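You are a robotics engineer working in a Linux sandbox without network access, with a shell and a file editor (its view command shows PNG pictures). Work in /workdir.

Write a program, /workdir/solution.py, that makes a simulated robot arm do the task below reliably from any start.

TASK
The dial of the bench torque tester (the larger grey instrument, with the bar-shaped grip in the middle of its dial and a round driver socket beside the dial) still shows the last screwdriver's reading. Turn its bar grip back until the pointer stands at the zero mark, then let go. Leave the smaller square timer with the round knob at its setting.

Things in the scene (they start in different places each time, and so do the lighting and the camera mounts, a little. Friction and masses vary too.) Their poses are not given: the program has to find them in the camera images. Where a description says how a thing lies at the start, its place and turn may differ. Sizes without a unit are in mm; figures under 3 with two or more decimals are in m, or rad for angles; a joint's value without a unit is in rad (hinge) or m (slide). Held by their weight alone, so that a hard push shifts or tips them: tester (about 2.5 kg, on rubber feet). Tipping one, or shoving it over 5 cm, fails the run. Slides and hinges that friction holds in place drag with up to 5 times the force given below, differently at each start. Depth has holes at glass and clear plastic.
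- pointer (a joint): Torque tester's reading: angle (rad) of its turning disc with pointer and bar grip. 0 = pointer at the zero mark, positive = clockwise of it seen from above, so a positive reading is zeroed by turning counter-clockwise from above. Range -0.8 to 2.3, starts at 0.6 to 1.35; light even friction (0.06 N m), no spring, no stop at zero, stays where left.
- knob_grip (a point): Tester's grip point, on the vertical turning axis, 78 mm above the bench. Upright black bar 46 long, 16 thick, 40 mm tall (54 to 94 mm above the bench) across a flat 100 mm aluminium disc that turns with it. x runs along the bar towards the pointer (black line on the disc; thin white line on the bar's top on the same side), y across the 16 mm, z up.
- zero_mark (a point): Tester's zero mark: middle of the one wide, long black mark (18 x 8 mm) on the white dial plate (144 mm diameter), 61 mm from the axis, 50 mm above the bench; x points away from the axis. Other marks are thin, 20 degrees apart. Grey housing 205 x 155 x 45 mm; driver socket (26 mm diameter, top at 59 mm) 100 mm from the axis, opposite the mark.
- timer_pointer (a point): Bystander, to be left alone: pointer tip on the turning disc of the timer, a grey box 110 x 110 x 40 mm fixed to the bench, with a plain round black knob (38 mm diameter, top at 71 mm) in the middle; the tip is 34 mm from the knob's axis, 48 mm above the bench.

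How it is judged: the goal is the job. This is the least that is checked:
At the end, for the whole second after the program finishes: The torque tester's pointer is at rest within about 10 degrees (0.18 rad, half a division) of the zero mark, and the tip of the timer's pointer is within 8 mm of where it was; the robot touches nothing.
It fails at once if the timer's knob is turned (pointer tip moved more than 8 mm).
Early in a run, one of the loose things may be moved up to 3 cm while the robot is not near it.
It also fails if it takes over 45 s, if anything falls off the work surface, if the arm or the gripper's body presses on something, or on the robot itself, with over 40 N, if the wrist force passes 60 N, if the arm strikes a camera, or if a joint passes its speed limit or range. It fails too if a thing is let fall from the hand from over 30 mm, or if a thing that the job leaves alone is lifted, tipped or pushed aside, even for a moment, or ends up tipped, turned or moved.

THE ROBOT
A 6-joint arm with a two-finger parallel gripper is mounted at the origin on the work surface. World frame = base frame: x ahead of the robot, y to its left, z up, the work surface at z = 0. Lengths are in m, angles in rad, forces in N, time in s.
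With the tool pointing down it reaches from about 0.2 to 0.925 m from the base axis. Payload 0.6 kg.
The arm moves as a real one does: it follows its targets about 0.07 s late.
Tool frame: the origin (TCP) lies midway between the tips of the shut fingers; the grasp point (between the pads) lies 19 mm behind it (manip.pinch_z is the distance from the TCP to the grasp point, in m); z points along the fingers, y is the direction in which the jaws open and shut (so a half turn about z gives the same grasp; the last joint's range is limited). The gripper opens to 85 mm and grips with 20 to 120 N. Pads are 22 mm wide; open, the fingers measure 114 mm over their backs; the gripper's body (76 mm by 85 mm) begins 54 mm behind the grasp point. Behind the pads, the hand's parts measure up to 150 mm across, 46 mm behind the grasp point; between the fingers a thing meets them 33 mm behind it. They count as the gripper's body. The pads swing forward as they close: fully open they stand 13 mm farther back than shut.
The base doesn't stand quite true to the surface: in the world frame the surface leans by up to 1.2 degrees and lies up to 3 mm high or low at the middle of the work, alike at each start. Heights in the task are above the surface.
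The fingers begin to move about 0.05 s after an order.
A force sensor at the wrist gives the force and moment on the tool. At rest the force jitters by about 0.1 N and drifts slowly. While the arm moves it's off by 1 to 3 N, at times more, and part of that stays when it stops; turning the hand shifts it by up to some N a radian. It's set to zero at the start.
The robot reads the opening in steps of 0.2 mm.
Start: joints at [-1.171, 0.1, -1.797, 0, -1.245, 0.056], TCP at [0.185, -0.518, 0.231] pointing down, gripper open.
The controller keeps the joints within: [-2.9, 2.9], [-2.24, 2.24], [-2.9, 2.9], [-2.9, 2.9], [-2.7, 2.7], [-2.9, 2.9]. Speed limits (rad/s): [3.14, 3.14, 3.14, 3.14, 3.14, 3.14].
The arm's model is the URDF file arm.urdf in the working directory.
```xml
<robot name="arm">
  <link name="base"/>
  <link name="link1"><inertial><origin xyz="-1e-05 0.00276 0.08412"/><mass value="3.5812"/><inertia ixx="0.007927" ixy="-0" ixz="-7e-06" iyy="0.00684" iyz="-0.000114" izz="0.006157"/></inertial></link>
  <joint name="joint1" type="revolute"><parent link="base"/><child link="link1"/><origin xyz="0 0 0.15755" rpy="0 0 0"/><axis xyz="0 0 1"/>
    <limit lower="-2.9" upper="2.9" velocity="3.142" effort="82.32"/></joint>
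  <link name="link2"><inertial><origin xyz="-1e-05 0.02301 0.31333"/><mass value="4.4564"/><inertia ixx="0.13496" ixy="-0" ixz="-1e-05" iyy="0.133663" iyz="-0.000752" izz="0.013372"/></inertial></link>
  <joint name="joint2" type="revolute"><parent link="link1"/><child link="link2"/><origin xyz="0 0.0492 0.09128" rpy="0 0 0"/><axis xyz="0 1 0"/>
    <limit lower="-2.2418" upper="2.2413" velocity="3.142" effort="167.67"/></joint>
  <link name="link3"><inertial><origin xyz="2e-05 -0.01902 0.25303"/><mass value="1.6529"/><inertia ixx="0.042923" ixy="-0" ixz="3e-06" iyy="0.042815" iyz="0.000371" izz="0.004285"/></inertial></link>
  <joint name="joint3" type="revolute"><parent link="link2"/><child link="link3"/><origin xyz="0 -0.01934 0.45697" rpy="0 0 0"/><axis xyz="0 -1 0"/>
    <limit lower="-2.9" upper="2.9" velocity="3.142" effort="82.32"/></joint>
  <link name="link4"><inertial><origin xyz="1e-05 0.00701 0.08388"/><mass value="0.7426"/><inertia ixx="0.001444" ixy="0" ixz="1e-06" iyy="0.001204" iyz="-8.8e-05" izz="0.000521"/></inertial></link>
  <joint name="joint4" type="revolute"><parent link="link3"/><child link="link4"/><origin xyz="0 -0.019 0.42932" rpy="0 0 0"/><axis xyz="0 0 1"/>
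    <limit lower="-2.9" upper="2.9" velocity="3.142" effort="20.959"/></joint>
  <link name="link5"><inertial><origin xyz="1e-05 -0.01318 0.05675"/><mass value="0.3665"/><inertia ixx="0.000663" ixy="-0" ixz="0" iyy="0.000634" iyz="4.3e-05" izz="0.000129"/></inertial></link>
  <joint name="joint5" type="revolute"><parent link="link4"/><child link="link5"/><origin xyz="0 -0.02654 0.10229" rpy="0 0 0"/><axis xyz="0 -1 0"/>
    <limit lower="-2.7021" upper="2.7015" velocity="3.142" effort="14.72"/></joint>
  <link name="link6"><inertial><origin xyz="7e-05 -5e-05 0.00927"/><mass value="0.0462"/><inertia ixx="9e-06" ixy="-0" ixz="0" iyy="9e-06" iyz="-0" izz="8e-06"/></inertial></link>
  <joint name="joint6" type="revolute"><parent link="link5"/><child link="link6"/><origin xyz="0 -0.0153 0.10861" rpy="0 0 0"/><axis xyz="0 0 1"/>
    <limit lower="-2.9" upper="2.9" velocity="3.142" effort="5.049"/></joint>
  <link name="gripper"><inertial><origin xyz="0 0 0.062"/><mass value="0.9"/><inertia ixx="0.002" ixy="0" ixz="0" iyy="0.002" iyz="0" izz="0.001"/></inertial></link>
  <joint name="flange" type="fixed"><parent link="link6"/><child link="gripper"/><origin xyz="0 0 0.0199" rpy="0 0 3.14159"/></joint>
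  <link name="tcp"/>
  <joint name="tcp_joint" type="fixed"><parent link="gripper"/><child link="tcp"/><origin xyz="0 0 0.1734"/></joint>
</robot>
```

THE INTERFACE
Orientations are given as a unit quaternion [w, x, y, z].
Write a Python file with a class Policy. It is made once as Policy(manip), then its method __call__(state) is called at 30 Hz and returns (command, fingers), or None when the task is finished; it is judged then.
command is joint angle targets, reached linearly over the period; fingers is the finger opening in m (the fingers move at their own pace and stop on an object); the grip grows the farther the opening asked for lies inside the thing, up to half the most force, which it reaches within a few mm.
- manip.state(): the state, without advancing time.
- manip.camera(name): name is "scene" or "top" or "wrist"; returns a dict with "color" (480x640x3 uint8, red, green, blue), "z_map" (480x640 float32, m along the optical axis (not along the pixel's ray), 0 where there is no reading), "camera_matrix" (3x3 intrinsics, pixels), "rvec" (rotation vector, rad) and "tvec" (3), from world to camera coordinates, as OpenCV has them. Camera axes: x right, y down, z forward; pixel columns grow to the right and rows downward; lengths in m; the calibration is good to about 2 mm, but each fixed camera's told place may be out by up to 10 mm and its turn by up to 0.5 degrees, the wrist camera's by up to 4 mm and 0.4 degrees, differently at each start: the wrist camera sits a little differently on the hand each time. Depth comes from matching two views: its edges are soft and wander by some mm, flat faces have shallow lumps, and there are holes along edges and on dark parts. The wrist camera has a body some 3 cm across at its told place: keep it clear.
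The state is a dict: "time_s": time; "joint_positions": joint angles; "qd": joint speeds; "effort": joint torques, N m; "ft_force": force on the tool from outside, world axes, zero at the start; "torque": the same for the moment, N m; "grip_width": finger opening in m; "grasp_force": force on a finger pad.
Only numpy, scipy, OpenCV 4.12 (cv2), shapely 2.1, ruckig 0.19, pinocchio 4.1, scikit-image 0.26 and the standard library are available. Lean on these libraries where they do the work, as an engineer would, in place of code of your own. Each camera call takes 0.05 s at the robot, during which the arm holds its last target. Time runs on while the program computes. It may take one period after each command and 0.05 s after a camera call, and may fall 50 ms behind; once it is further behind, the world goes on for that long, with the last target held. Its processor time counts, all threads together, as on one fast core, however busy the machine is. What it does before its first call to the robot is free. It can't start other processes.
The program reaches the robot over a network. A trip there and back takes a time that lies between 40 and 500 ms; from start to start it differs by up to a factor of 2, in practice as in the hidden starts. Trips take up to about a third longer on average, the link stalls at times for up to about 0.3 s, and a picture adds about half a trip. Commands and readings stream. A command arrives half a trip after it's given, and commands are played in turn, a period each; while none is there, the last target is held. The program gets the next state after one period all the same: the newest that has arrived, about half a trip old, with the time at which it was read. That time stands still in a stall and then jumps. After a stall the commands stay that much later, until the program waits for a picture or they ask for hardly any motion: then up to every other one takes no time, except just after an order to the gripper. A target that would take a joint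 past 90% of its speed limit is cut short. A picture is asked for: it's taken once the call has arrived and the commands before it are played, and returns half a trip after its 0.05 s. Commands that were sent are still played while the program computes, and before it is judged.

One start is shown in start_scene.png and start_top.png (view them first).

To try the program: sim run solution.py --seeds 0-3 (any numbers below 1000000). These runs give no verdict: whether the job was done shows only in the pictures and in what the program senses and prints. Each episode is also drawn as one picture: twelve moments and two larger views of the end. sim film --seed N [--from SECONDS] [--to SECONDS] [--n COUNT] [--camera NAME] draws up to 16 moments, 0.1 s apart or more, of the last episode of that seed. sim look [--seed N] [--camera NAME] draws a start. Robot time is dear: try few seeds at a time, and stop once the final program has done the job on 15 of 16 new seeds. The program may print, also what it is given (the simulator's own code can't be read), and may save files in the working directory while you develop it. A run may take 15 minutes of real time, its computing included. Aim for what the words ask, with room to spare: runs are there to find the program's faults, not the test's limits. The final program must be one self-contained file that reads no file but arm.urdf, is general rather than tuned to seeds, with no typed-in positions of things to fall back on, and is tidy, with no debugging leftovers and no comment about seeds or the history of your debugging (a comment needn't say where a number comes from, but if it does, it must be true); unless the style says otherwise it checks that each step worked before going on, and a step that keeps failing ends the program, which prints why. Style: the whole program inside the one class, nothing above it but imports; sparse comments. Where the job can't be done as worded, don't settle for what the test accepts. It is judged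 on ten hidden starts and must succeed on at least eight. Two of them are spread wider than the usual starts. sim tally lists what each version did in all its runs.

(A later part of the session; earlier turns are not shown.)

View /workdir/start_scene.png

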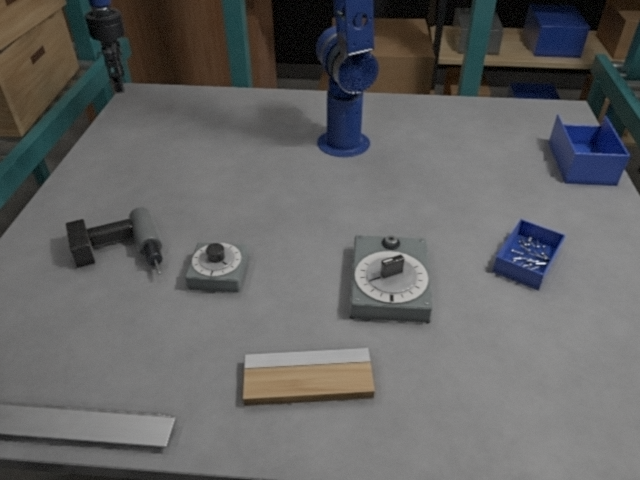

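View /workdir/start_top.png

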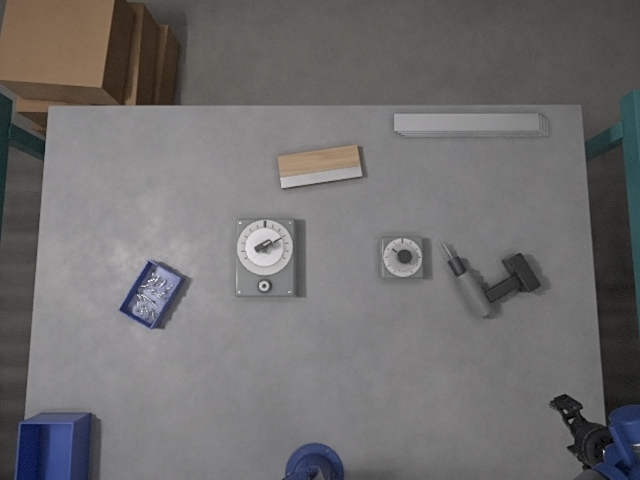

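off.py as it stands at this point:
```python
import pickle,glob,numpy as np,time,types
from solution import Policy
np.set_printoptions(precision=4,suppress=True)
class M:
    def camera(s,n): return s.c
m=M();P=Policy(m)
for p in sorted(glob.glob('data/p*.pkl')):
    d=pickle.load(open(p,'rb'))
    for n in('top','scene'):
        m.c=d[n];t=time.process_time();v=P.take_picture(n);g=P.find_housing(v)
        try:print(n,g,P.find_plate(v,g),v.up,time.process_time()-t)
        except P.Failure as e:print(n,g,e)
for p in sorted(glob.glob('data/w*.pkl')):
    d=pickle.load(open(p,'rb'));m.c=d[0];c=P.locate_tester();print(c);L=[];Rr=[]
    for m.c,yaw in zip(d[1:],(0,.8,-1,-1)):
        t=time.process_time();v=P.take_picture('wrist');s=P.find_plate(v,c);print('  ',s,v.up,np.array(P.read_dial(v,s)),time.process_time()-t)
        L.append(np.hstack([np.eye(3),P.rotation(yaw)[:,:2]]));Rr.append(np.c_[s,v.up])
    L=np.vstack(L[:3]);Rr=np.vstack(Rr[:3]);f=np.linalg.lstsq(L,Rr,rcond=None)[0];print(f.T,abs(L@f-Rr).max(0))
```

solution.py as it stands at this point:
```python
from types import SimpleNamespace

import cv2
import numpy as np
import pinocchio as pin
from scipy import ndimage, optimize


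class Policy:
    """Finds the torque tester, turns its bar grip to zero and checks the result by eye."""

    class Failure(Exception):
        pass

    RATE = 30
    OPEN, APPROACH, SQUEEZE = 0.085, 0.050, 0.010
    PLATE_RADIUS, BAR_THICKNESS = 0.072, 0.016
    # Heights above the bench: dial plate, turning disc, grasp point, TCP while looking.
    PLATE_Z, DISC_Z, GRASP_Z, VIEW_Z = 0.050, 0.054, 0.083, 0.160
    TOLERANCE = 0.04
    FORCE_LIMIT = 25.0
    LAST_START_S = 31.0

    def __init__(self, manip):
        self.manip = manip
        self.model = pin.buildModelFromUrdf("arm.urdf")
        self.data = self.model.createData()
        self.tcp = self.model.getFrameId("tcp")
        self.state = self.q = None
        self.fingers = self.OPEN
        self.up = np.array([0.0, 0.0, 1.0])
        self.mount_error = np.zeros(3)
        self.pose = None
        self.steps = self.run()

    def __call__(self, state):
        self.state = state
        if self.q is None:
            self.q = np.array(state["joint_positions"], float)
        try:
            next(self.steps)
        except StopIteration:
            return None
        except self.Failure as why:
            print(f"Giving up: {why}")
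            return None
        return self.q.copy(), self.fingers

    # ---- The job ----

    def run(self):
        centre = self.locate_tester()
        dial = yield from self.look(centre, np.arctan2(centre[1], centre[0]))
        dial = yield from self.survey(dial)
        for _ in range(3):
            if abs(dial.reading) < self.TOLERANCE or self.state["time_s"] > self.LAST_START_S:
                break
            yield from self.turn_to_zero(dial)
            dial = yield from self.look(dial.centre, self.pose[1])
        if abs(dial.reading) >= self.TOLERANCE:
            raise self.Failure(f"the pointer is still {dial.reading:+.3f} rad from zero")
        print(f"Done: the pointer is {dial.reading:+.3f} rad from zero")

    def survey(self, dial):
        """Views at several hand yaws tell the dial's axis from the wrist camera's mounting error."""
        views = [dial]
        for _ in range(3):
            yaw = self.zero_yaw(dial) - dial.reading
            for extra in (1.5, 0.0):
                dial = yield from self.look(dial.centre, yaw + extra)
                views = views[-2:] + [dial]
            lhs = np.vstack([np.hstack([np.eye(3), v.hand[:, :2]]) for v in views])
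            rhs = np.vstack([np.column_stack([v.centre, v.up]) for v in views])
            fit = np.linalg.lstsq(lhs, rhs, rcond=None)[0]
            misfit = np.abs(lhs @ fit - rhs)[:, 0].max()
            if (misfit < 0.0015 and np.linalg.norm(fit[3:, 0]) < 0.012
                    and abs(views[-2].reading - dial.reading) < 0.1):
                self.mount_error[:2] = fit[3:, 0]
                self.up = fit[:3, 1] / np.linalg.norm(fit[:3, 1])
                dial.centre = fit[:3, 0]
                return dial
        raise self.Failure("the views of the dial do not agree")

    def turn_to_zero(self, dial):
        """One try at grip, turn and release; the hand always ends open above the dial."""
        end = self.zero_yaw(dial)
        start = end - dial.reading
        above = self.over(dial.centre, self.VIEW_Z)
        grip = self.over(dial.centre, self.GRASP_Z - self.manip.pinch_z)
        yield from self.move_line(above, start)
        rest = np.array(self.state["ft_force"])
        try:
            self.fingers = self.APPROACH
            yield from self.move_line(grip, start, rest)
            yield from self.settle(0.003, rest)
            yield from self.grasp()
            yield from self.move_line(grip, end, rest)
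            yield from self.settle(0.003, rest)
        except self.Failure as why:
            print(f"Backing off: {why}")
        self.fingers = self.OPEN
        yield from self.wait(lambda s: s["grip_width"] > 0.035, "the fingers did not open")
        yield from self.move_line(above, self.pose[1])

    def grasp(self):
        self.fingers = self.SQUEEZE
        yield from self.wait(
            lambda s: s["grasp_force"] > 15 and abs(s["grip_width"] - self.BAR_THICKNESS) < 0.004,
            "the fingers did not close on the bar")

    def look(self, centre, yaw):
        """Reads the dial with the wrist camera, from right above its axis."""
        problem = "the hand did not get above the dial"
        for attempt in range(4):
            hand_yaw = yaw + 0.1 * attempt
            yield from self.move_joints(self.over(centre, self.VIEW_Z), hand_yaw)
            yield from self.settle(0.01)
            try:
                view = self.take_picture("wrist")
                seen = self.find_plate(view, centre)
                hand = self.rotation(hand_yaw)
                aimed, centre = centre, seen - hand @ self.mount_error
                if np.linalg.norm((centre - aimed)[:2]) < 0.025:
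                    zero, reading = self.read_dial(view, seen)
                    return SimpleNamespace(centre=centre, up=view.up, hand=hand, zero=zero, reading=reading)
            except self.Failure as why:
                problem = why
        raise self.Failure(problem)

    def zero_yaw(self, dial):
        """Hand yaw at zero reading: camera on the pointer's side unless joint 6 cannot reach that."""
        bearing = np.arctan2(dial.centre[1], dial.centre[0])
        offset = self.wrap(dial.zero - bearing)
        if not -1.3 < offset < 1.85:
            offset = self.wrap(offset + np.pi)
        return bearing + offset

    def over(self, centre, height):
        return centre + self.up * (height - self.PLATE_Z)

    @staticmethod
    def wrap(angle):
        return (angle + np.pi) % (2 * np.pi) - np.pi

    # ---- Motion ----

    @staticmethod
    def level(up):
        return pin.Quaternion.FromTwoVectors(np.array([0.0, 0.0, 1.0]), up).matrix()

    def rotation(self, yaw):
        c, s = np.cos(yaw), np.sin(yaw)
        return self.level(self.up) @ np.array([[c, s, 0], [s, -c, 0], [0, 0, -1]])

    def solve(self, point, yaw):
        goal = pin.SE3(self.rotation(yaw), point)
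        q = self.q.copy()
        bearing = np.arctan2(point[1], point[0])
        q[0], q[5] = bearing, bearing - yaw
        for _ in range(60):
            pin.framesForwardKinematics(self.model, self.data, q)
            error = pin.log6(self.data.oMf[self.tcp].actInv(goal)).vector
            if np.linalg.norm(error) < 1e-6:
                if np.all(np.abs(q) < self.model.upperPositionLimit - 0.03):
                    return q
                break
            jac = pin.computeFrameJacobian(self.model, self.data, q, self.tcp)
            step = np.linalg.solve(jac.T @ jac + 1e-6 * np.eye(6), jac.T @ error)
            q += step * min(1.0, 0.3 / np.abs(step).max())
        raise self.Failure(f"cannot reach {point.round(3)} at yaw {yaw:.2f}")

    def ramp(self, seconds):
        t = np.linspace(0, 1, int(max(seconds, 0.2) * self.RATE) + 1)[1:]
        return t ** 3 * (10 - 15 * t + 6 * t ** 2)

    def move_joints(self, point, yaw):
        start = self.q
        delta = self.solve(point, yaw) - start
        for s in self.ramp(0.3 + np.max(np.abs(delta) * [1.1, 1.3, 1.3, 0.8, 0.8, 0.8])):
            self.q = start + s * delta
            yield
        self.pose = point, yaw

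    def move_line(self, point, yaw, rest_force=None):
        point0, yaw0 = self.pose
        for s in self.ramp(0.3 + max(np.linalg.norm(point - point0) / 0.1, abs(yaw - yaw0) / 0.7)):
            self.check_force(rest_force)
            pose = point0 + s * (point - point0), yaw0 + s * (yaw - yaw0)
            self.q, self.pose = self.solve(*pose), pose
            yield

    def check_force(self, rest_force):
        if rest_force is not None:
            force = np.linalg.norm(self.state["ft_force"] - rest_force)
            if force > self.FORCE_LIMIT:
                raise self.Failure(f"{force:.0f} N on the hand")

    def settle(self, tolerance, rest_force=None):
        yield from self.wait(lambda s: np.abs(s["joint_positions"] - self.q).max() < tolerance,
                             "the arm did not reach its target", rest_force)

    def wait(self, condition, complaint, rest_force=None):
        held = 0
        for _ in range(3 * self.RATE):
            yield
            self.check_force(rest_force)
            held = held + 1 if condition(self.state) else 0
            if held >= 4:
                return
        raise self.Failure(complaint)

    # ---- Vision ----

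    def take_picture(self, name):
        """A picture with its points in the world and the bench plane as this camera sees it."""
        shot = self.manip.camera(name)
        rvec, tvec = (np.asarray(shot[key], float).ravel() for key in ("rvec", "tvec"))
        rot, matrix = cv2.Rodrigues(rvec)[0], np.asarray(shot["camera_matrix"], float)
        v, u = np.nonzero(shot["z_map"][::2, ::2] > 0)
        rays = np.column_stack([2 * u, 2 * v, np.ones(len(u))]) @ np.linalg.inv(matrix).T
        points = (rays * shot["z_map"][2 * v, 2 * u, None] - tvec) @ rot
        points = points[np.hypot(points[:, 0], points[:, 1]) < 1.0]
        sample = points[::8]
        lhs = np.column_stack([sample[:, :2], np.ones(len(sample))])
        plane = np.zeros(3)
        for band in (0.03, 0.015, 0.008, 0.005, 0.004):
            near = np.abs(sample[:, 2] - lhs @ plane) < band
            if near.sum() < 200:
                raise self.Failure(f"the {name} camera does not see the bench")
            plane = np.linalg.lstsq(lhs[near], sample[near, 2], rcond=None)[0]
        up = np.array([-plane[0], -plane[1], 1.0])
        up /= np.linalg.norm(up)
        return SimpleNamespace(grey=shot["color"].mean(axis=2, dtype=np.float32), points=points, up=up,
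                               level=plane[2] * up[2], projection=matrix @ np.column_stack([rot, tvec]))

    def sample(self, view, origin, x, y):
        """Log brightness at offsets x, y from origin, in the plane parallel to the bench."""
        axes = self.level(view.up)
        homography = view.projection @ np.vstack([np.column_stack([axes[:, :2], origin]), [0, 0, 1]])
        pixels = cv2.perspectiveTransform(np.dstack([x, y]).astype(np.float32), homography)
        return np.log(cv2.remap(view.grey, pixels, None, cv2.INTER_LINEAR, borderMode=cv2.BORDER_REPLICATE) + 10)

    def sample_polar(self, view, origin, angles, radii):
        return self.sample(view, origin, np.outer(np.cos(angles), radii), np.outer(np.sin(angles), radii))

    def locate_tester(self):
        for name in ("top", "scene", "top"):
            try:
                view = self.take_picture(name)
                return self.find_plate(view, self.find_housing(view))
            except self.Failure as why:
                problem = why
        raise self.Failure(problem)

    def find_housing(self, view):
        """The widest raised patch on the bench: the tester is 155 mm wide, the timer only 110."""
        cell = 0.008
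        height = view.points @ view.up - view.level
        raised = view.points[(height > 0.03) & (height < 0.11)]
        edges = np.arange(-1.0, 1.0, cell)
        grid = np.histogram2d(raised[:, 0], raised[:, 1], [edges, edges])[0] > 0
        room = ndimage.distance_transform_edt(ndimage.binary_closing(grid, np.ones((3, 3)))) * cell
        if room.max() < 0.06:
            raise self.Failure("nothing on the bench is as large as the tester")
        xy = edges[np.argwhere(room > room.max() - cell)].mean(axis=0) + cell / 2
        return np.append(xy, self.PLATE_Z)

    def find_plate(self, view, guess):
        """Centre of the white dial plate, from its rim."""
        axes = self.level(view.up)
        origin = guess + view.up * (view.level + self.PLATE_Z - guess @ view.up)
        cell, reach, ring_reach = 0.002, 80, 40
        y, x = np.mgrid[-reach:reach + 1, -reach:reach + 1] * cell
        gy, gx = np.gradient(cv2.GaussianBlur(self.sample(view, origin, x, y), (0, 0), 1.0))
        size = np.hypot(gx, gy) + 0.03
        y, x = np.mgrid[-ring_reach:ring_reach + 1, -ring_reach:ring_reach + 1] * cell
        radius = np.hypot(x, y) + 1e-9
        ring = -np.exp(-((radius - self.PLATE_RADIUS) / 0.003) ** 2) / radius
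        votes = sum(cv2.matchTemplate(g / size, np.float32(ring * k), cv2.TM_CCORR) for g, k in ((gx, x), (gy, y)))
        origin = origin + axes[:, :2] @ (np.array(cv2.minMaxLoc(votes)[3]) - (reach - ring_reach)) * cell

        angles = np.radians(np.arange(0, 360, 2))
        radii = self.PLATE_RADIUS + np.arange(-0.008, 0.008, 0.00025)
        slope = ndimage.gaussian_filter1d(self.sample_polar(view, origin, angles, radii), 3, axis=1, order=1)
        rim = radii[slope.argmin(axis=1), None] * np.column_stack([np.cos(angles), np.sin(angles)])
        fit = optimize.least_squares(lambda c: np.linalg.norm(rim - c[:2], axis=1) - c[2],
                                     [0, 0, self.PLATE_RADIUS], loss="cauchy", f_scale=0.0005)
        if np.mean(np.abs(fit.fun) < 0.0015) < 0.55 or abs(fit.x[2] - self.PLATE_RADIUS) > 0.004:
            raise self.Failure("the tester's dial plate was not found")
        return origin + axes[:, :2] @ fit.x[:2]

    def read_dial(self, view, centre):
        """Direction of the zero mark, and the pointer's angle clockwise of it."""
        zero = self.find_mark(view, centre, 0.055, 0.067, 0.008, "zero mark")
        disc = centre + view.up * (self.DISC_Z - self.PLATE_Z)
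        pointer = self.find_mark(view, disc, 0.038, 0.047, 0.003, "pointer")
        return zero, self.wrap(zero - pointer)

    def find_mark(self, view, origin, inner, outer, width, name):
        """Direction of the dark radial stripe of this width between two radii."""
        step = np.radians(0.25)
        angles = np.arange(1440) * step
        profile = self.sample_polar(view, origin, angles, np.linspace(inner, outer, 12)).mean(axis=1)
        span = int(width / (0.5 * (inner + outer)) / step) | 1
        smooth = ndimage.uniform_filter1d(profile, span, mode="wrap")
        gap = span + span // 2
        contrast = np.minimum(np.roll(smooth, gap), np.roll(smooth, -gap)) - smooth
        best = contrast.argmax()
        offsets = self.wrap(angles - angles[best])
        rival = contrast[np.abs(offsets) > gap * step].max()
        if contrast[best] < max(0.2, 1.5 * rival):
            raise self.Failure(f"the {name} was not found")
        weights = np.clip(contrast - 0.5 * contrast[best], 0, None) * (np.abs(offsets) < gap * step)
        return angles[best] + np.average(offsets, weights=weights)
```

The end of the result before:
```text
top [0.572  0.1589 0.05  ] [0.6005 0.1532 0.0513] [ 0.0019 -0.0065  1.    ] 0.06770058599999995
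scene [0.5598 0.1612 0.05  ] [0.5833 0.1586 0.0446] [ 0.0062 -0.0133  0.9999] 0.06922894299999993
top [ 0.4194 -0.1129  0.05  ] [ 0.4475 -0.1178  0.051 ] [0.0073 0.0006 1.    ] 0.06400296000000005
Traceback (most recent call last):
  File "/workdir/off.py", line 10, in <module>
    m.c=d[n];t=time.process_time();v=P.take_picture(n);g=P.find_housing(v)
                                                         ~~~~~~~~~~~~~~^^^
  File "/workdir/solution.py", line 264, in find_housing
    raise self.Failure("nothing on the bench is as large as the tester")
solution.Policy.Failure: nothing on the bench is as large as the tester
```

```bash
cd /workdir; python3 - <<'E'
s=open('solution.py').read()
a=s.index("        room = ndimage.distance");b=s.index("        return np.append(xy")
s=s[:a]+'''        grid = ndimage.binary_closing(grid, np.ones((3, 3))).astype(np.float32)
        disc = cv2.getStructuringElement(cv2.MORPH_ELLIPSE, (21, 21))
        cover = cv2.filter2D(grid, -1, disc / disc.sum())
        if cover.max() < 0.7:
            raise self.Failure("nothing on the bench is as large as the tester")
        xy = edges[np.array(np.unravel_index(cover.argmax(), cover.shape))] + cell / 2
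'''+s[b:]
open('solution.py','w').write(s)
E
python3 off.py
```

```text
top [0.58  0.156 0.05 ] [0.6005 0.1533 0.0513] [ 0.0019 -0.0065  1.    ] 0.07424600300000006
scene [0.532 0.164 0.05 ] [0.5833 0.1586 0.0446] [ 0.0062 -0.0133  0.9999] 0.07172497700000013
top [ 0.404 -0.108  0.05 ] [ 0.4476 -0.1178  0.051 ] [0.0073 0.0006 1.    ] 0.06607324799999992
scene [ 0.436 -0.108  0.05 ] [ 0.4589 -0.1097  0.0569] [ 0.0038 -0.0027  1.    ] 0.06969527799999997
top [ 0.524 -0.156  0.05 ] [ 0.5335 -0.1533  0.0454] [ 0.0082 -0.0127  0.9999] 0.06911278600000004
scene [ 0.508 -0.172  0.05 ] [ 0.5481 -0.1663  0.0482] [ 0.005  -0.01    0.9999] 0.063579418
[ 0.6079 -0.2403  0.0461]
   [ 0.6128 -0.2426  0.0516] [ 0.0074 -0.0025  1.    ] [0.0181 1.3528] 0.050128048999999786
   [ 0.6127 -0.2401  0.0516] [ 0.0066 -0.0028  1.    ] [0.0181 1.3507] 0.05142746699999989
   [ 0.6105 -0.2447  0.0516] [ 0.0082 -0.0027  1.    ] [0.0217 1.3519] 0.0514964739999999
   [ 0.6107 -0.2446  0.0514] [ 0.0084 -0.0031  1.    ] [0.0222 1.3509] 0.051360481999999985
[[ 0.6098 -0.2415  0.0516  0.003   0.0011]
 [ 0.0075 -0.0034  1.     -0.0002 -0.001 ]] [0.     0.0001]
[ 0.4476 -0.1178  0.051 ]
   [ 0.4468 -0.1115  0.0564] [ 0.0095 -0.0063  0.9999] [6.1051 0.6953] 0.05557095700000003
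   [ 0.4466 -0.1113  0.0564] [ 0.0106 -0.004   0.9999] [6.1032 0.6954] 0.05514702599999999
   [ 0.4468 -0.1118  0.0564] [ 0.0061 -0.0066  1.    ] [6.1079 0.689 ] 0.056011688999999976
   [ 0.4468 -0.1118  0.0562] [ 0.0061 -0.0067  1.    ] [6.1073 0.6882] 0.05539575799999996
[[ 0.4465 -0.1116  0.0564  0.0003 -0.0002]
 [ 0.0074 -0.0035  0.9999  0.002   0.0027]] [0.     0.0002]
[0.5126 0.1702 0.0489]
   [0.5176 0.1684 0.051 ] [ 0.0085 -0.0042  1.    ] [0.0275 1.0127] 0.055365952000000274
   [0.5175 0.1684 0.051 ] [ 0.0084 -0.0022  1.    ] [0.028 1.015] 0.05441118100000031
   [0.5177 0.1683 0.051 ] [ 0.0064 -0.0055  1.    ] [0.0313 1.0063] 0.05605832100000008
   [0.5177 0.1683 0.051 ] [ 0.0064 -0.0053  1.    ] [0.0361 1.0106] 0.05413139300000003
[[ 0.5176  0.1683  0.051   0.0001 -0.0001]
 [ 0.0062 -0.0031  1.      0.0022  0.001 ]] [0.     0.0001]
```

```bash
cd /workdir; cat > dbg_tail.py <<'E'

Base=Policy
class Policy(Base):
    def __call__(self,st):
        self.log=getattr(self,'log',[]);self.log.append(np.r_[st['time_s'],st['ft_force'],st['torque'],st['grip_width'],st['grasp_force']])
        r=Base.__call__(self,st)
        if r is None:
            L=np.array(self.log);g=L[:,8]>5
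            if g.any():
                np.set_printoptions(precision=3,suppress=True,linewidth=150);print(L[g][::10])
        return r
    def look(self,c,y):
        d=yield from Base.look(self,c,y)
        print('t %.1f'%self.state['time_s'],d.centre.round(4),'zero %.3f read %.3f'%(self.wrap(d.zero),d.reading),self.mount_error.round(4),'q6 %.2f'%self.q[5])
        return d
E
cat solution.py dbg_tail.py > dbg.py; sim run dbg.py --seeds 0-2
```

```text
seed 0: ran (13.55 s)
  peaks (forces smoothed over 0.04 s; joint_speed as a share of its limit): {'wrist_N': 3.85, 'joint_speed': 0.56}
  printed:
    t 2.5 [0.4409 0.2619 0.0574] zero 0.224 read 1.311 [0. 0. 0.] q6 0.06
    t 3.3 [0.4407 0.262  0.0574] zero 0.224 read 1.304 [0. 0. 0.] q6 0.18
    t 5.2 [0.441  0.2652 0.0572] zero 0.229 read 1.304 [0. 0. 0.] q6 1.68
    t 12.0 [0.4425 0.2634 0.0573] zero 0.223 read 0.002 [-0.0022  0.0005  0.    ] q6 0.36
    Done: the pointer is +0.002 rad from zero
    [[ 7.475  3.464  2.592  3.629  0.231 -0.388 -0.     0.016 17.166]
     [ 7.808 -0.279 -0.025  3.713 -0.099  0.113 -0.052  0.015 61.564]
     [ 8.133 -0.708 -0.33   3.63  -0.09   0.094 -0.211  0.015 61.542]
     [ 8.467 -0.73  -0.078  3.001 -0.049  0.003 -0.217  0.015 61.443]
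     [ 8.808 -0.046  0.863  2.128  0.007  0.019 -0.21   0.015 61.402]
     [ 9.142 -0.076  0.588  3.58   0.034 -0.002 -0.209  0.015 61.389]
     [ 9.45  -0.831  0.601  3.457  0.031 -0.009 -0.196  0.015 61.372]
     [ 9.8   -0.901  0.398  2.953  0.047 -0.01  -0.193  0.015 61.359]]
seed 1: ran (13.41 s)
  peaks (forces smoothed over 0.04 s; joint_speed as a share of its limit): {'wrist_N': 3.84, 'joint_speed': 0.57}
  printed:
    t 1.7 [ 0.5389 -0.1648  0.0533] zero 0.195 read 0.628 [0. 0. 0.] q6 0.06
    t 3.6 [ 0.5365 -0.1684  0.0534] zero 0.193 read 0.634 [0. 0. 0.] q6 -1.31
    t 5.6 [ 0.5395 -0.1647  0.0534] zero 0.196 read 0.626 [0. 0. 0.] q6 0.18
    t 11.8 [ 0.54   -0.1681  0.0534] zero 0.194 read 0.001 [-0.0019 -0.0029  0.    ] q6 -0.44
    Done: the pointer is +0.001 rad from zero
    [[ 8.092 -0.382  1.492  4.18   0.01   0.202  0.112  0.015 60.984]
     [ 8.425  0.101  0.905  3.909 -0.022  0.118  0.086  0.015 61.228]
     [ 8.75   0.302  0.922  3.779 -0.062  0.125 -0.239  0.015 61.146]
     [ 9.092 -0.422  0.532  2.836 -0.114  0.103 -0.245  0.015 61.084]
     [ 9.417 -0.434  1.075  2.916 -0.122  0.106 -0.23   0.015 61.044]
     [ 9.758 -0.258  1.175  4.034 -0.072  0.119 -0.224  0.015 61.112]]
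seed 2: ran (12.82 s)
  peaks (forces smoothed over 0.04 s; joint_speed as a share of its limit): {'wrist_N': 3.29, 'joint_speed': 0.56}
  printed:
    t 2.2 [0.5876 0.148  0.0533] zero -0.208 read 1.106 [0. 0. 0.] q6 0.05
    t 2.9 [0.5875 0.148  0.0533] zero -0.207 read 1.102 [0. 0. 0.] q6 0.11
    t 4.8 [0.5886 0.1523 0.0533] zero -0.201 read 1.097 [0. 0. 0.] q6 1.61
    t 11.3 [0.5903 0.1495 0.0533] zero -0.208 read -0.000 [-0.003   0.0009  0.    ] q6 0.50
    Done: the pointer is -0.000 rad from zero
    [[ 7.067  4.526  1.259  3.398  0.16  -0.452  0.176  0.016 19.169]
     [ 7.4   -0.297 -0.876  3.269 -0.126  0.06   0.116  0.015 61.506]
     [ 7.733 -0.009 -0.686  2.572 -0.096 -0.005 -0.238  0.015 61.434]
     [ 8.067  0.022  0.363  3.923 -0.04  -0.094 -0.247  0.015 61.339]
     [ 8.408  1.827 -0.03   2.323 -0.039 -0.151 -0.244  0.015 61.296]
     [ 8.742  2.337  0.318  1.548  0.001 -0.183 -0.236  0.015 61.282]
     [ 9.067  1.338  0.231  2.224  0.018 -0.196 -0.241  0.015 61.274]]
seed 0 drawn, picture: /workdir/pics/film_9_0.png
seed 1 drawn, picture: /workdir/pics/film_9_1.png
seed 2 drawn, picture: /workdir/pics/film_9_2.png
3 run
```

View /workdir/pics/film_9_0.png

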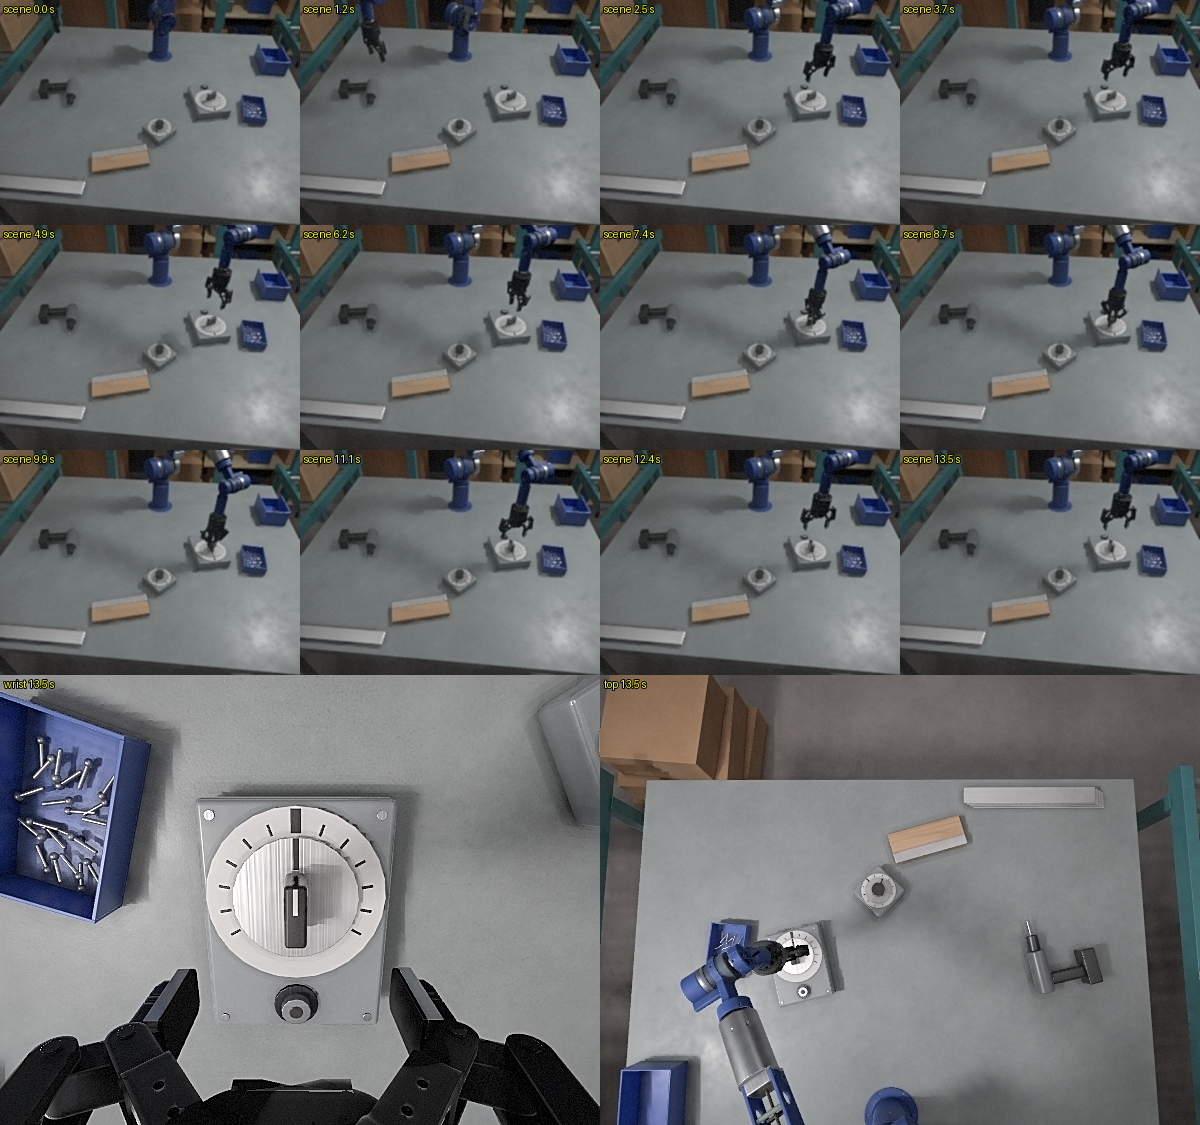

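```bash
cd /workdir; python3 - <<'E'
s=open('solution.py').read()
s=s.replace('''        views = [dial]
        for _ in range(3):
            yaw = self.zero_yaw(dial) - dial.reading
            for extra in (1.5, 0.0):
                dial = yield from self.look(dial.centre, yaw + extra)
                views = views[-2:] + [dial]
''','''        for _ in range(3):
            yaw = self.zero_yaw(dial) - dial.reading
            views = []
            for extra in (1.5, 0.75, 0.0):
                dial = yield from self.look(dial.centre, yaw + extra)
                views.append(dial)
''')
open('solution.py','w').write(s)
E
cat solution.py dbg_tail.py > dbg2.py; cat >> dbg2.py <<'E'
B2=Policy
class Policy(B2):
    n=0
    def locate_tester(self): return B2.locate_tester(self)+[.03,-.03,0]
    def zero_yaw(self,d):
        b=np.arctan2(d.centre[1],d.centre[0]);o=self.wrap(d.zero-b+np.pi)
        return b+o%(2*np.pi)-(0 if o%(2*np.pi)<2.4 else 2*np.pi) if False else B2.zero_yaw(self,d)
    def turn_to_zero(self,d):
        self.n+=1
        if self.n==1: d.zero+=.2;d.reading+=.2
        yield from B2.turn_to_zero(self,d)
E
sim run dbg2.py --seeds 6
cat > ik.py <<'E'
import numpy as np
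from types import SimpleNamespace as S
from solution import Policy
P=Policy(None);bad=[]
for r in(.28,.35,.5,.7,.8,.85):
  for b in(-1,0,1):
    for off in np.arange(-3.1,3.15,.2):
      for rd in(.4,1.35,1.6):
        P.q=np.array([-1.171,.1,-1.797,0,-1.245,.056]);c=np.array([r*np.cos(b),r*np.sin(b),.05]);z=P.zero_yaw(S(centre=c,zero=b+off))
        try:
          for h,y in((.16,b),(.16,z-rd+1.5),(.16,z-rd),(.064,z-rd),(.064,z)):P.q=P.solve(P.over(c,h),y)
        except P.Failure as e:bad.append((r,b,round(off,1),rd,h))
print(len(bad),bad[:60])
E
python3 ik.py
```

```text
seed 6: ran (21.96 s)
  peaks (forces smoothed over 0.04 s; joint_speed as a share of its limit): {'wrist_N': 6.82, 'joint_speed': 0.46}
  printed:
    t 3.2 [0.5267 0.0633 0.0572] zero 0.008 read 0.698 [0. 0. 0.] q6 0.02
    t 4.6 [0.5273 0.0634 0.0572] zero 0.007 read 0.698 [0. 0. 0.] q6 -0.63
    t 6.1 [0.5266 0.0633 0.0572] zero 0.008 read 0.698 [0. 0. 0.] q6 0.12
    t 7.6 [0.526  0.0638 0.0572] zero 0.010 read 0.692 [0. 0. 0.] q6 0.87
    t 14.2 [0.5269 0.0643 0.0572] zero 0.010 read -0.197 [-0.0003  0.001   0.    ] q6 -0.04
    t 20.1 [0.5268 0.0643 0.0572] zero 0.004 read -0.009 [-0.0003  0.001   0.    ] q6 0.16
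    Done: the pointer is -0.009 rad from zero
    [[10.1   -0.99  -0.409  4.226 -0.301  0.256 -0.102  0.015 61.725]
     [10.425 -0.631 -0.44   4.007 -0.211  0.095 -0.092  0.015 61.672]
     [10.767 -1.029 -0.702  3.01  -0.122  0.024 -0.156  0.015 61.656]
     [11.083 -0.681  0.091  3.716 -0.045 -0.022 -0.156  0.015 61.614]
     [11.433 -0.367  0.851  3.486  0.014 -0.094 -0.185  0.015 61.567]
     [11.758  0.373  0.688  3.539  0.03  -0.115 -0.177  0.015 61.556]
     [12.1   -0.464  0.803  3.383  0.113 -0.13  -0.194  0.015 61.618]
     [16.875 -1.849 -0.624  3.885 -0.209  0.134 -0.034  0.015 60.961]
     [17.192 -2.303 -0.806  4.191 -0.162  0.211 -0.026  0.015 60.983]
     [17.542 -2.318 -0.815  4.052 -0.114  0.308  0.11   0.015 61.024]
     [17.883 -2.458  0.236  4.789 -0.002  0.342  0.118  0.015 60.998]
     [18.208 -2.941  0.467  5.237  0.059  0.386  0.115  0.015 61.031]]
seed 6 drawn, picture: /workdir/pics/film_10_6.png
1 run
36 [(0.28, -1, np.float64(-1.3), 1.6, 0.16), (0.28, -1, np.float64(1.9), 1.6, 0.16), (0.28, 0, np.float64(-1.3), 1.6, 0.16), (0.28, 0, np.float64(1.9), 1.6, 0.16), (0.28, 1, np.float64(-1.3), 1.6, 0.16), (0.28, 1, np.float64(1.9), 1.6, 0.16), (0.35, -1, np.float64(-1.3), 1.6, 0.16), (0.35, -1, np.float64(1.9), 1.6, 0.16), (0.35, 0, np.float64(-1.3), 1.6, 0.16), (0.35, 0, np.float64(1.9), 1.6, 0.16), (0.35, 1, np.float64(-1.3), 1.6, 0.16), (0.35, 1, np.float64(1.9), 1.6, 0.16), (0.5, -1, np.float64(-1.3), 1.6, 0.16), (0.5, -1, np.float64(1.9), 1.6, 0.16), (0.5, 0, np.float64(-1.3), 1.6, 0.16), (0.5, 0, np.float64(1.9), 1.6, 0.16), (0.5, 1, np.float64(-1.3), 1.6, 0.16), (0.5, 1, np.float64(1.9), 1.6, 0.16), (0.7, -1, np.float64(-1.3), 1.6, 0.16), (0.7, -1, np.float64(1.9), 1.6, 0.16), (0.7, 0, np.float64(-1.3), 1.6, 0.16), (0.7, 0, np.float64(1.9), 1.6, 0.16), (0.7, 1, np.float64(-1.3), 1.6, 0.16), (0.7, 1, np.float64(1.9), 1.6, 0.16), (0.8, -1, np.float64(-1.3), 1.6, 0.16), (0.8, -1, np.float64(1.9), 1.6, 0.16), (0.8, 0, np.float64(-1.3), 1.6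, 0.16), (0.8, 0, np.float64(1.9), 1.6, 0.16), (0.8, 1, np.float64(-1.3), 1.6, 0.16), (0.8, 1, np.float64(1.9), 1.6, 0.16), (0.85, -1, np.float64(-1.3), 1.6, 0.16), (0.85, -1, np.float64(1.9), 1.6, 0.16), (0.85, 0, np.float64(-1.3), 1.6, 0.16), (0.85, 0, np.float64(1.9), 1.6, 0.16), (0.85, 1, np.float64(-1.3), 1.6, 0.16), (0.85, 1, np.float64(1.9), 1.6, 0.16)]
```

```bash
cd /workdir; cat solution.py > dbg3.py; cat >> dbg3.py <<'E'
B=Policy
class Policy(B):
    def run(self):
        import pickle
        c=self.locate_tester();d=yield from self.look(c,np.arctan2(c[1],c[0]));print(d.reading);out=[]
        for e in(-.5,-.2,0,.15,.75):
            yield from self.move_joints(self.over(d.centre,.16),d.zero-d.reading+np.pi+e if d.zero<3 else d.zero-d.reading-np.pi+e)
            yield from self.settle(.01)
            v=self.take_picture('wrist');s=self.find_plate(v,d.centre);out.append((vars(v),s))
            try:print(e,self.read_dial(v,s))
            except self.Failure as w:print(e,w)
        pickle.dump(out,open('data/far.pkl','wb'))
E
sim run dbg3.py --seeds 2
```

```text
seed 2: ran (8.99 s)
  peaks (forces smoothed over 0.04 s; joint_speed as a share of its limit): {'wrist_N': 1.41, 'joint_speed': 0.53}
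  printed:
    1.106003400504667
    -0.5 (np.float64(6.076494211344227), np.float64(1.101786492876892))
    -0.2 (np.float64(6.076582878242973), np.float64(1.0720703909646572))
    0 the pointer was not found
    0.15 the pointer was not found
    0.75 (np.float64(6.0794850973821175), np.float64(1.0862552590116143))
seed 2 drawn, picture: /workdir/pics/film_11_2.png
1 run
```

```bash
cd /workdir; python3 - <<'E'
s=open('solution.py').read()
s=s.replace('''        for attempt in range(4):
            hand_yaw = yaw + 0.1 * attempt
''','''        # Further tries turn the hand, since the bar can hide the pointer.
        sidestep = np.copysign(0.5, np.arctan2(centre[1], centre[0]) - yaw)
        for attempt in range(4):
            hand_yaw = yaw + sidestep * attempt
''')
open('solution.py','w').write(s)
E
sim run solution.py --seeds 100-107
```

```text
seed 100: ran (13.41 s)
  peaks (forces smoothed over 0.04 s; joint_speed as a share of its limit): {'wrist_N': 3.39, 'joint_speed': 0.48}
  printed:
    Done: the pointer is +0.006 rad from zero
seed 101: ran (14.22 s)
  peaks (forces smoothed over 0.04 s; joint_speed as a share of its limit): {'wrist_N': 4.08, 'joint_speed': 0.51}
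  printed:
    Done: the pointer is -0.006 rad from zero
seed 102: ran (13.77 s)
  peaks (forces smoothed over 0.04 s; joint_speed as a share of its limit): {'wrist_N': 3.32, 'joint_speed': 0.48}
  printed:
    Done: the pointer is -0.007 rad from zero
seed 103: ran (13.97 s)
  peaks (forces smoothed over 0.04 s; joint_speed as a share of its limit): {'wrist_N': 4.47, 'joint_speed': 0.49}
  printed:
    Done: the pointer is +0.004 rad from zero
seed 104: ran (14.87 s)
  peaks (forces smoothed over 0.04 s; joint_speed as a share of its limit): {'wrist_N': 3.94, 'joint_speed': 0.46}
  printed:
    Done: the pointer is -0.001 rad from zero
seed 105: ran (13.91 s)
  peaks (forces smoothed over 0.04 s; joint_speed as a share of its limit): {'wrist_N': 4.93, 'joint_speed': 0.48}
  printed:
    Done: the pointer is -0.004 rad from zero
seed 106: ran (13.84 s)
  peaks (forces smoothed over 0.04 s; joint_speed as a share of its limit): {'wrist_N': 6.75, 'joint_speed': 0.57}
  printed:
    Done: the pointer is +0.005 rad from zero
seed 107: ran (14.82 s)
  peaks (forces smoothed over 0.04 s; joint_speed as a share of its limit): {'wrist_N': 3.56, 'joint_speed': 0.46}
  printed:
    Done: the pointer is -0.006 rad from zero
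seed 100 drawn, picture: /workdir/pics/film_19_100.png
seed 101 drawn, picture: /workdir/pics/film_19_101.png
seed 102 drawn, picture: /workdir/pics/film_19_102.png
seed 103 drawn, picture: /workdir/pics/film_19_103.png
seed 104 drawn, picture: /workdir/pics/film_19_104.png
seed 105 drawn, picture: /workdir/pics/film_19_105.png
seed 106 drawn, picture: /workdir/pics/film_19_106.png
seed 107 drawn, picture: /workdir/pics/film_19_107.png
8 run
```

```bash
cd /workdir; sim run solution.py --seeds 108-115 | grep -v drawn; python3 -c "
import cv2,numpy as np,glob
im=[cv2.resize(cv2.imread(glob.glob(f'pics/film_*_{s}.png')[0])[675:],(800,300),interpolation=cv2.INTER_AREA) for s in range(100,116)]
for k in(0,1):cv2.imwrite(f'm{k}.png',np.vstack([np.hstack(im[8*k+i:8*k+i+2]) for i in range(0,8,2)]))"; sim tally
```

View /workdir/m0.png

View /workdir/m1.png

```text
seed 108: ran (13.49 s)
  peaks (forces smoothed over 0.04 s; joint_speed as a share of its limit): {'wrist_N': 3.55, 'joint_speed': 0.48}
  printed:
    Done: the pointer is -0.004 rad from zero
seed 109: ran (14.35 s)
  peaks (forces smoothed over 0.04 s; joint_speed as a share of its limit): {'wrist_N': 3.98, 'joint_speed': 0.48}
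  printed:
    Done: the pointer is +0.002 rad from zero
seed 110: ran (14.08 s)
  peaks (forces smoothed over 0.04 s; joint_speed as a share of its limit): {'wrist_N': 5.02, 'joint_speed': 0.52}
  printed:
    Done: the pointer is -0.002 rad from zero
seed 111: ran (14.36 s)
  peaks (forces smoothed over 0.04 s; joint_speed as a share of its limit): {'wrist_N': 3.39, 'joint_speed': 0.47}
  printed:
    Done: the pointer is -0.007 rad from zero
seed 112: ran (14.66 s)
  peaks (forces smoothed over 0.04 s; joint_speed as a share of its limit): {'wrist_N': 4.85, 'joint_speed': 0.48}
  printed:
    Done: the pointer is -0.007 rad from zero
seed 113: ran (14.02 s)
  peaks (forces smoothed over 0.04 s; joint_speed as a share of its limit): {'wrist_N': 4.4, 'joint_speed': 0.47}
  printed:
    Done: the pointer is +0.006 rad from zero
seed 114: ran (13.44 s)
  peaks (forces smoothed over 0.04 s; joint_speed as a share of its limit): {'wrist_N': 3.92, 'joint_speed': 0.5}
  printed:
    Done: the pointer is +0.004 rad from zero
seed 115: ran (13.56 s)
  peaks (forces smoothed over 0.04 s; joint_speed as a share of its limit): {'wrist_N': 5.33, 'joint_speed': 0.56}
  printed:
    Done: the pointer is -0.004 rad from zero
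8 run
version 1, probe.py: 3 runs, on seeds 1-3; peak wrist force 0 N, highest fall 0 mm, largest shift of a thing to be left alone 0 mm
version 2, probe2.py: 3 runs, on seeds 3-5; peak wrist force 3 N, highest fall 0 mm, largest shift of a thing to be left alone 0 mm
version 3, dbg.py: 3 runs, on seeds 0-2; peak wrist force 4 N, highest fall 0 mm, largest shift of a thing to be left alone 0 mm
version 4, dbg2.py: 1 runs, on seeds 6; peak wrist force 7 N, highest fall 0 mm, largest shift of a thing to be left alone 0 mm
version 5, dbg3.py: 1 runs, on seeds 2; peak wrist force 1 N, highest fall 0 mm, largest shift of a thing to be left alone 0 mm
version 6, solution.py as it stands: 16 runs, on seeds 100-115; peak wrist force 7 N, highest fall 0 mm, largest shift of a thing to be left alone 0 mm
```

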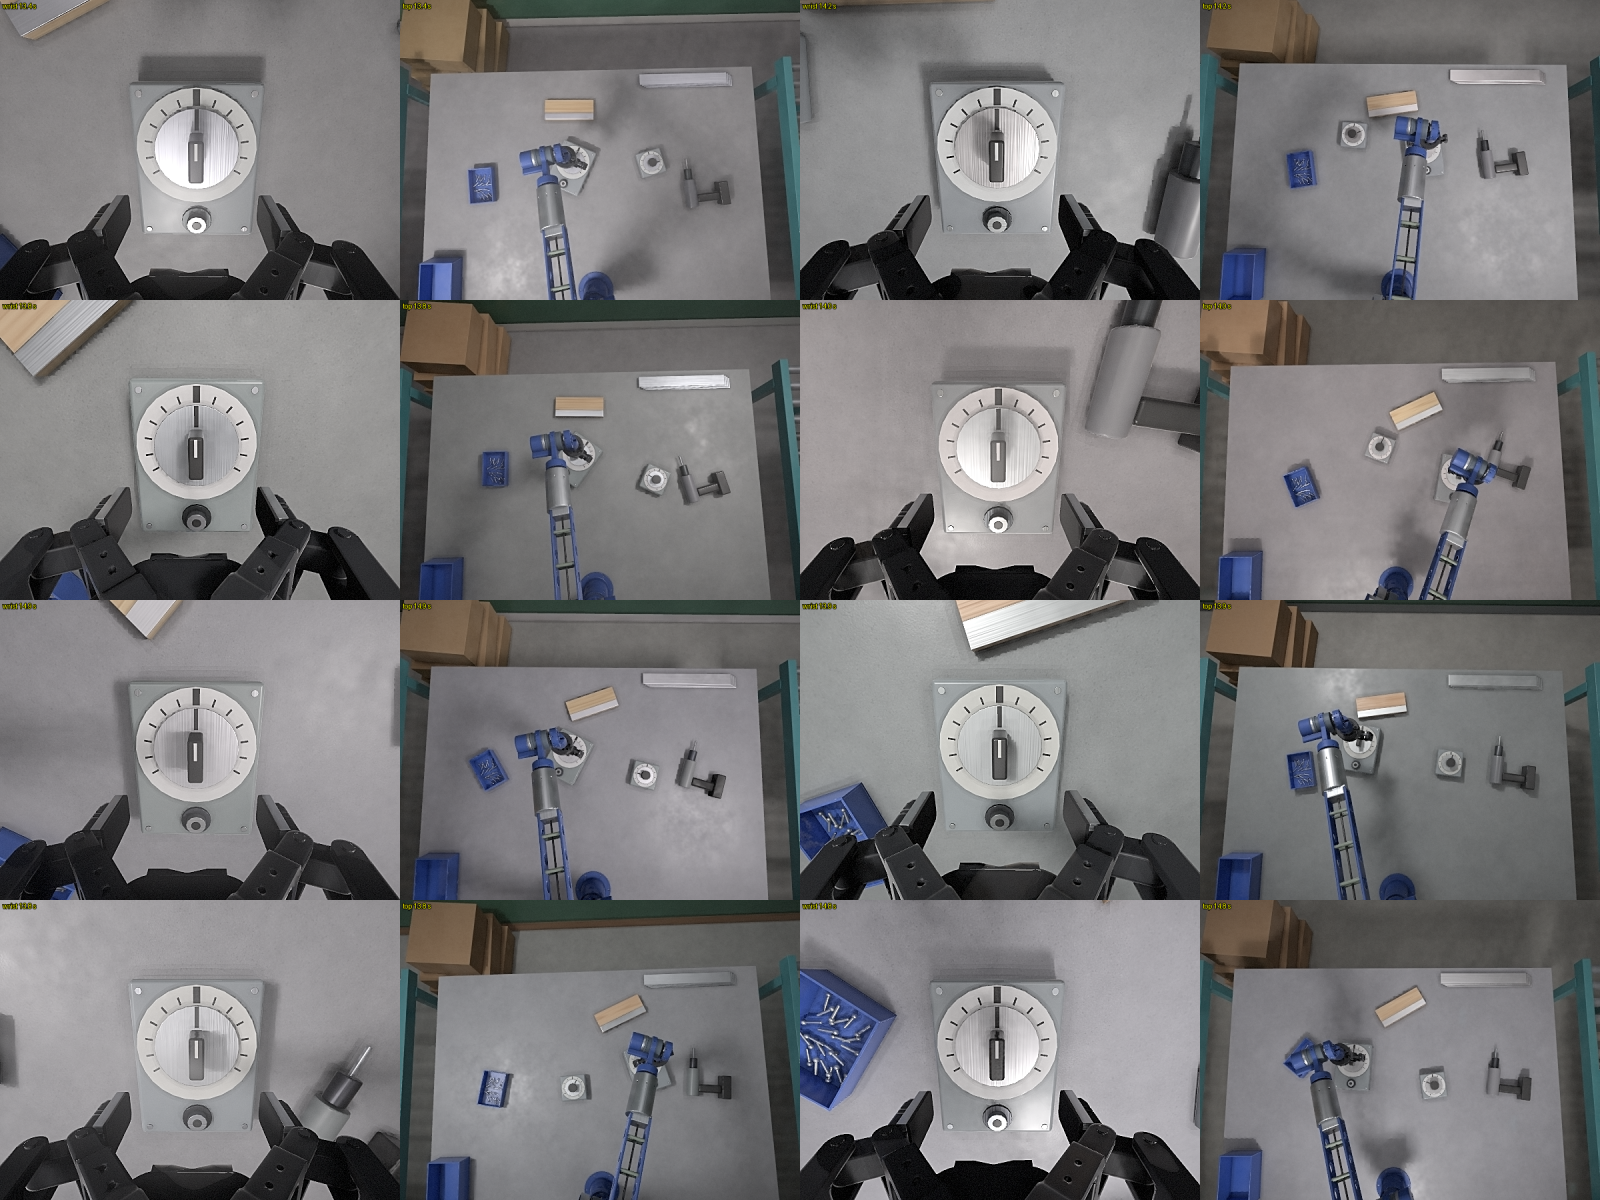

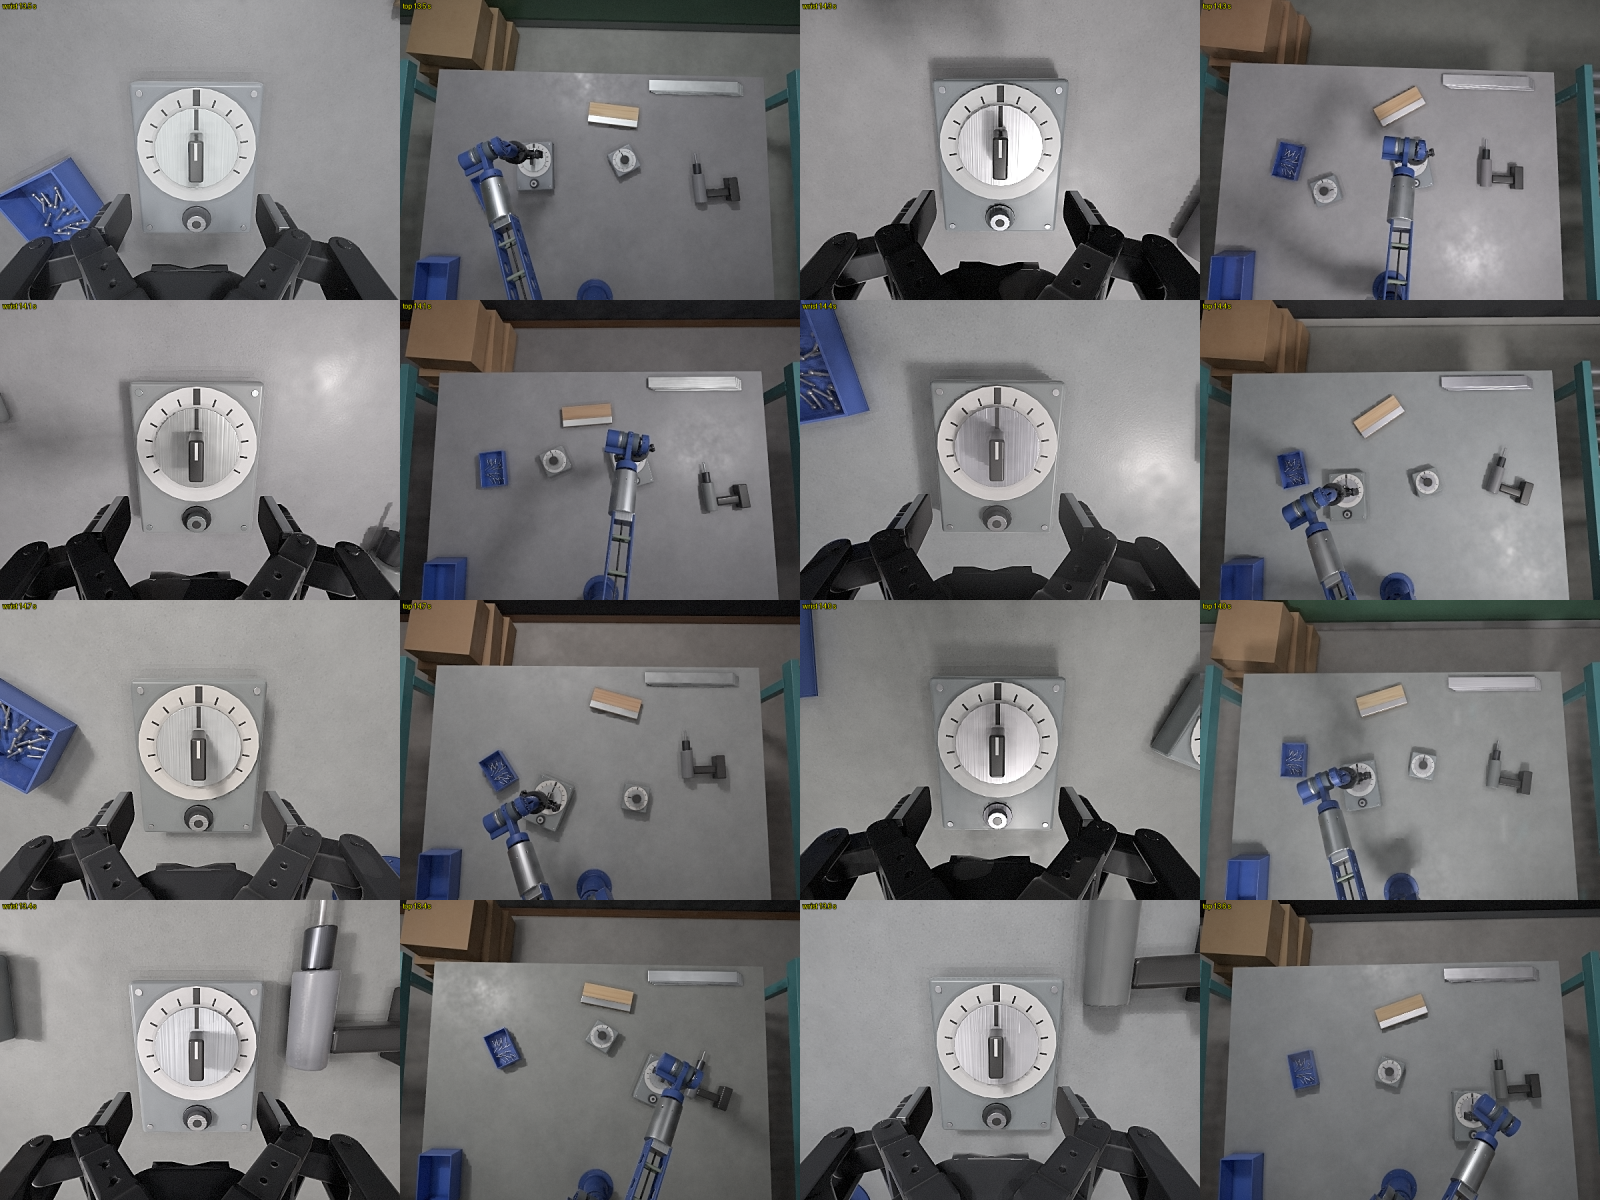

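```bash
cd /workdir; rm -rf a.py off.py ik.py probe*.py dbg*.py m.png m0.png m1.png data __pycache__; ls; grep -n '#\|print' solution.py
```

```text
arm.urdf
pics
solution.py
start_scene.png
start_top.png
18:    # Heights above the bench: dial plate, turning disc, grasp point, TCP while looking.
45:            print(f"Giving up: {why}")
49:    # ---- The job ----
62:        print(f"Done: the pointer is {dial.reading:+.3f} rad from zero")
100:            print(f"Backing off: {why}")
114:        # Further tries turn the hand, since the bar can hide the pointer.
147:    # ---- Motion ----
214:    # ---- Vision ----
```

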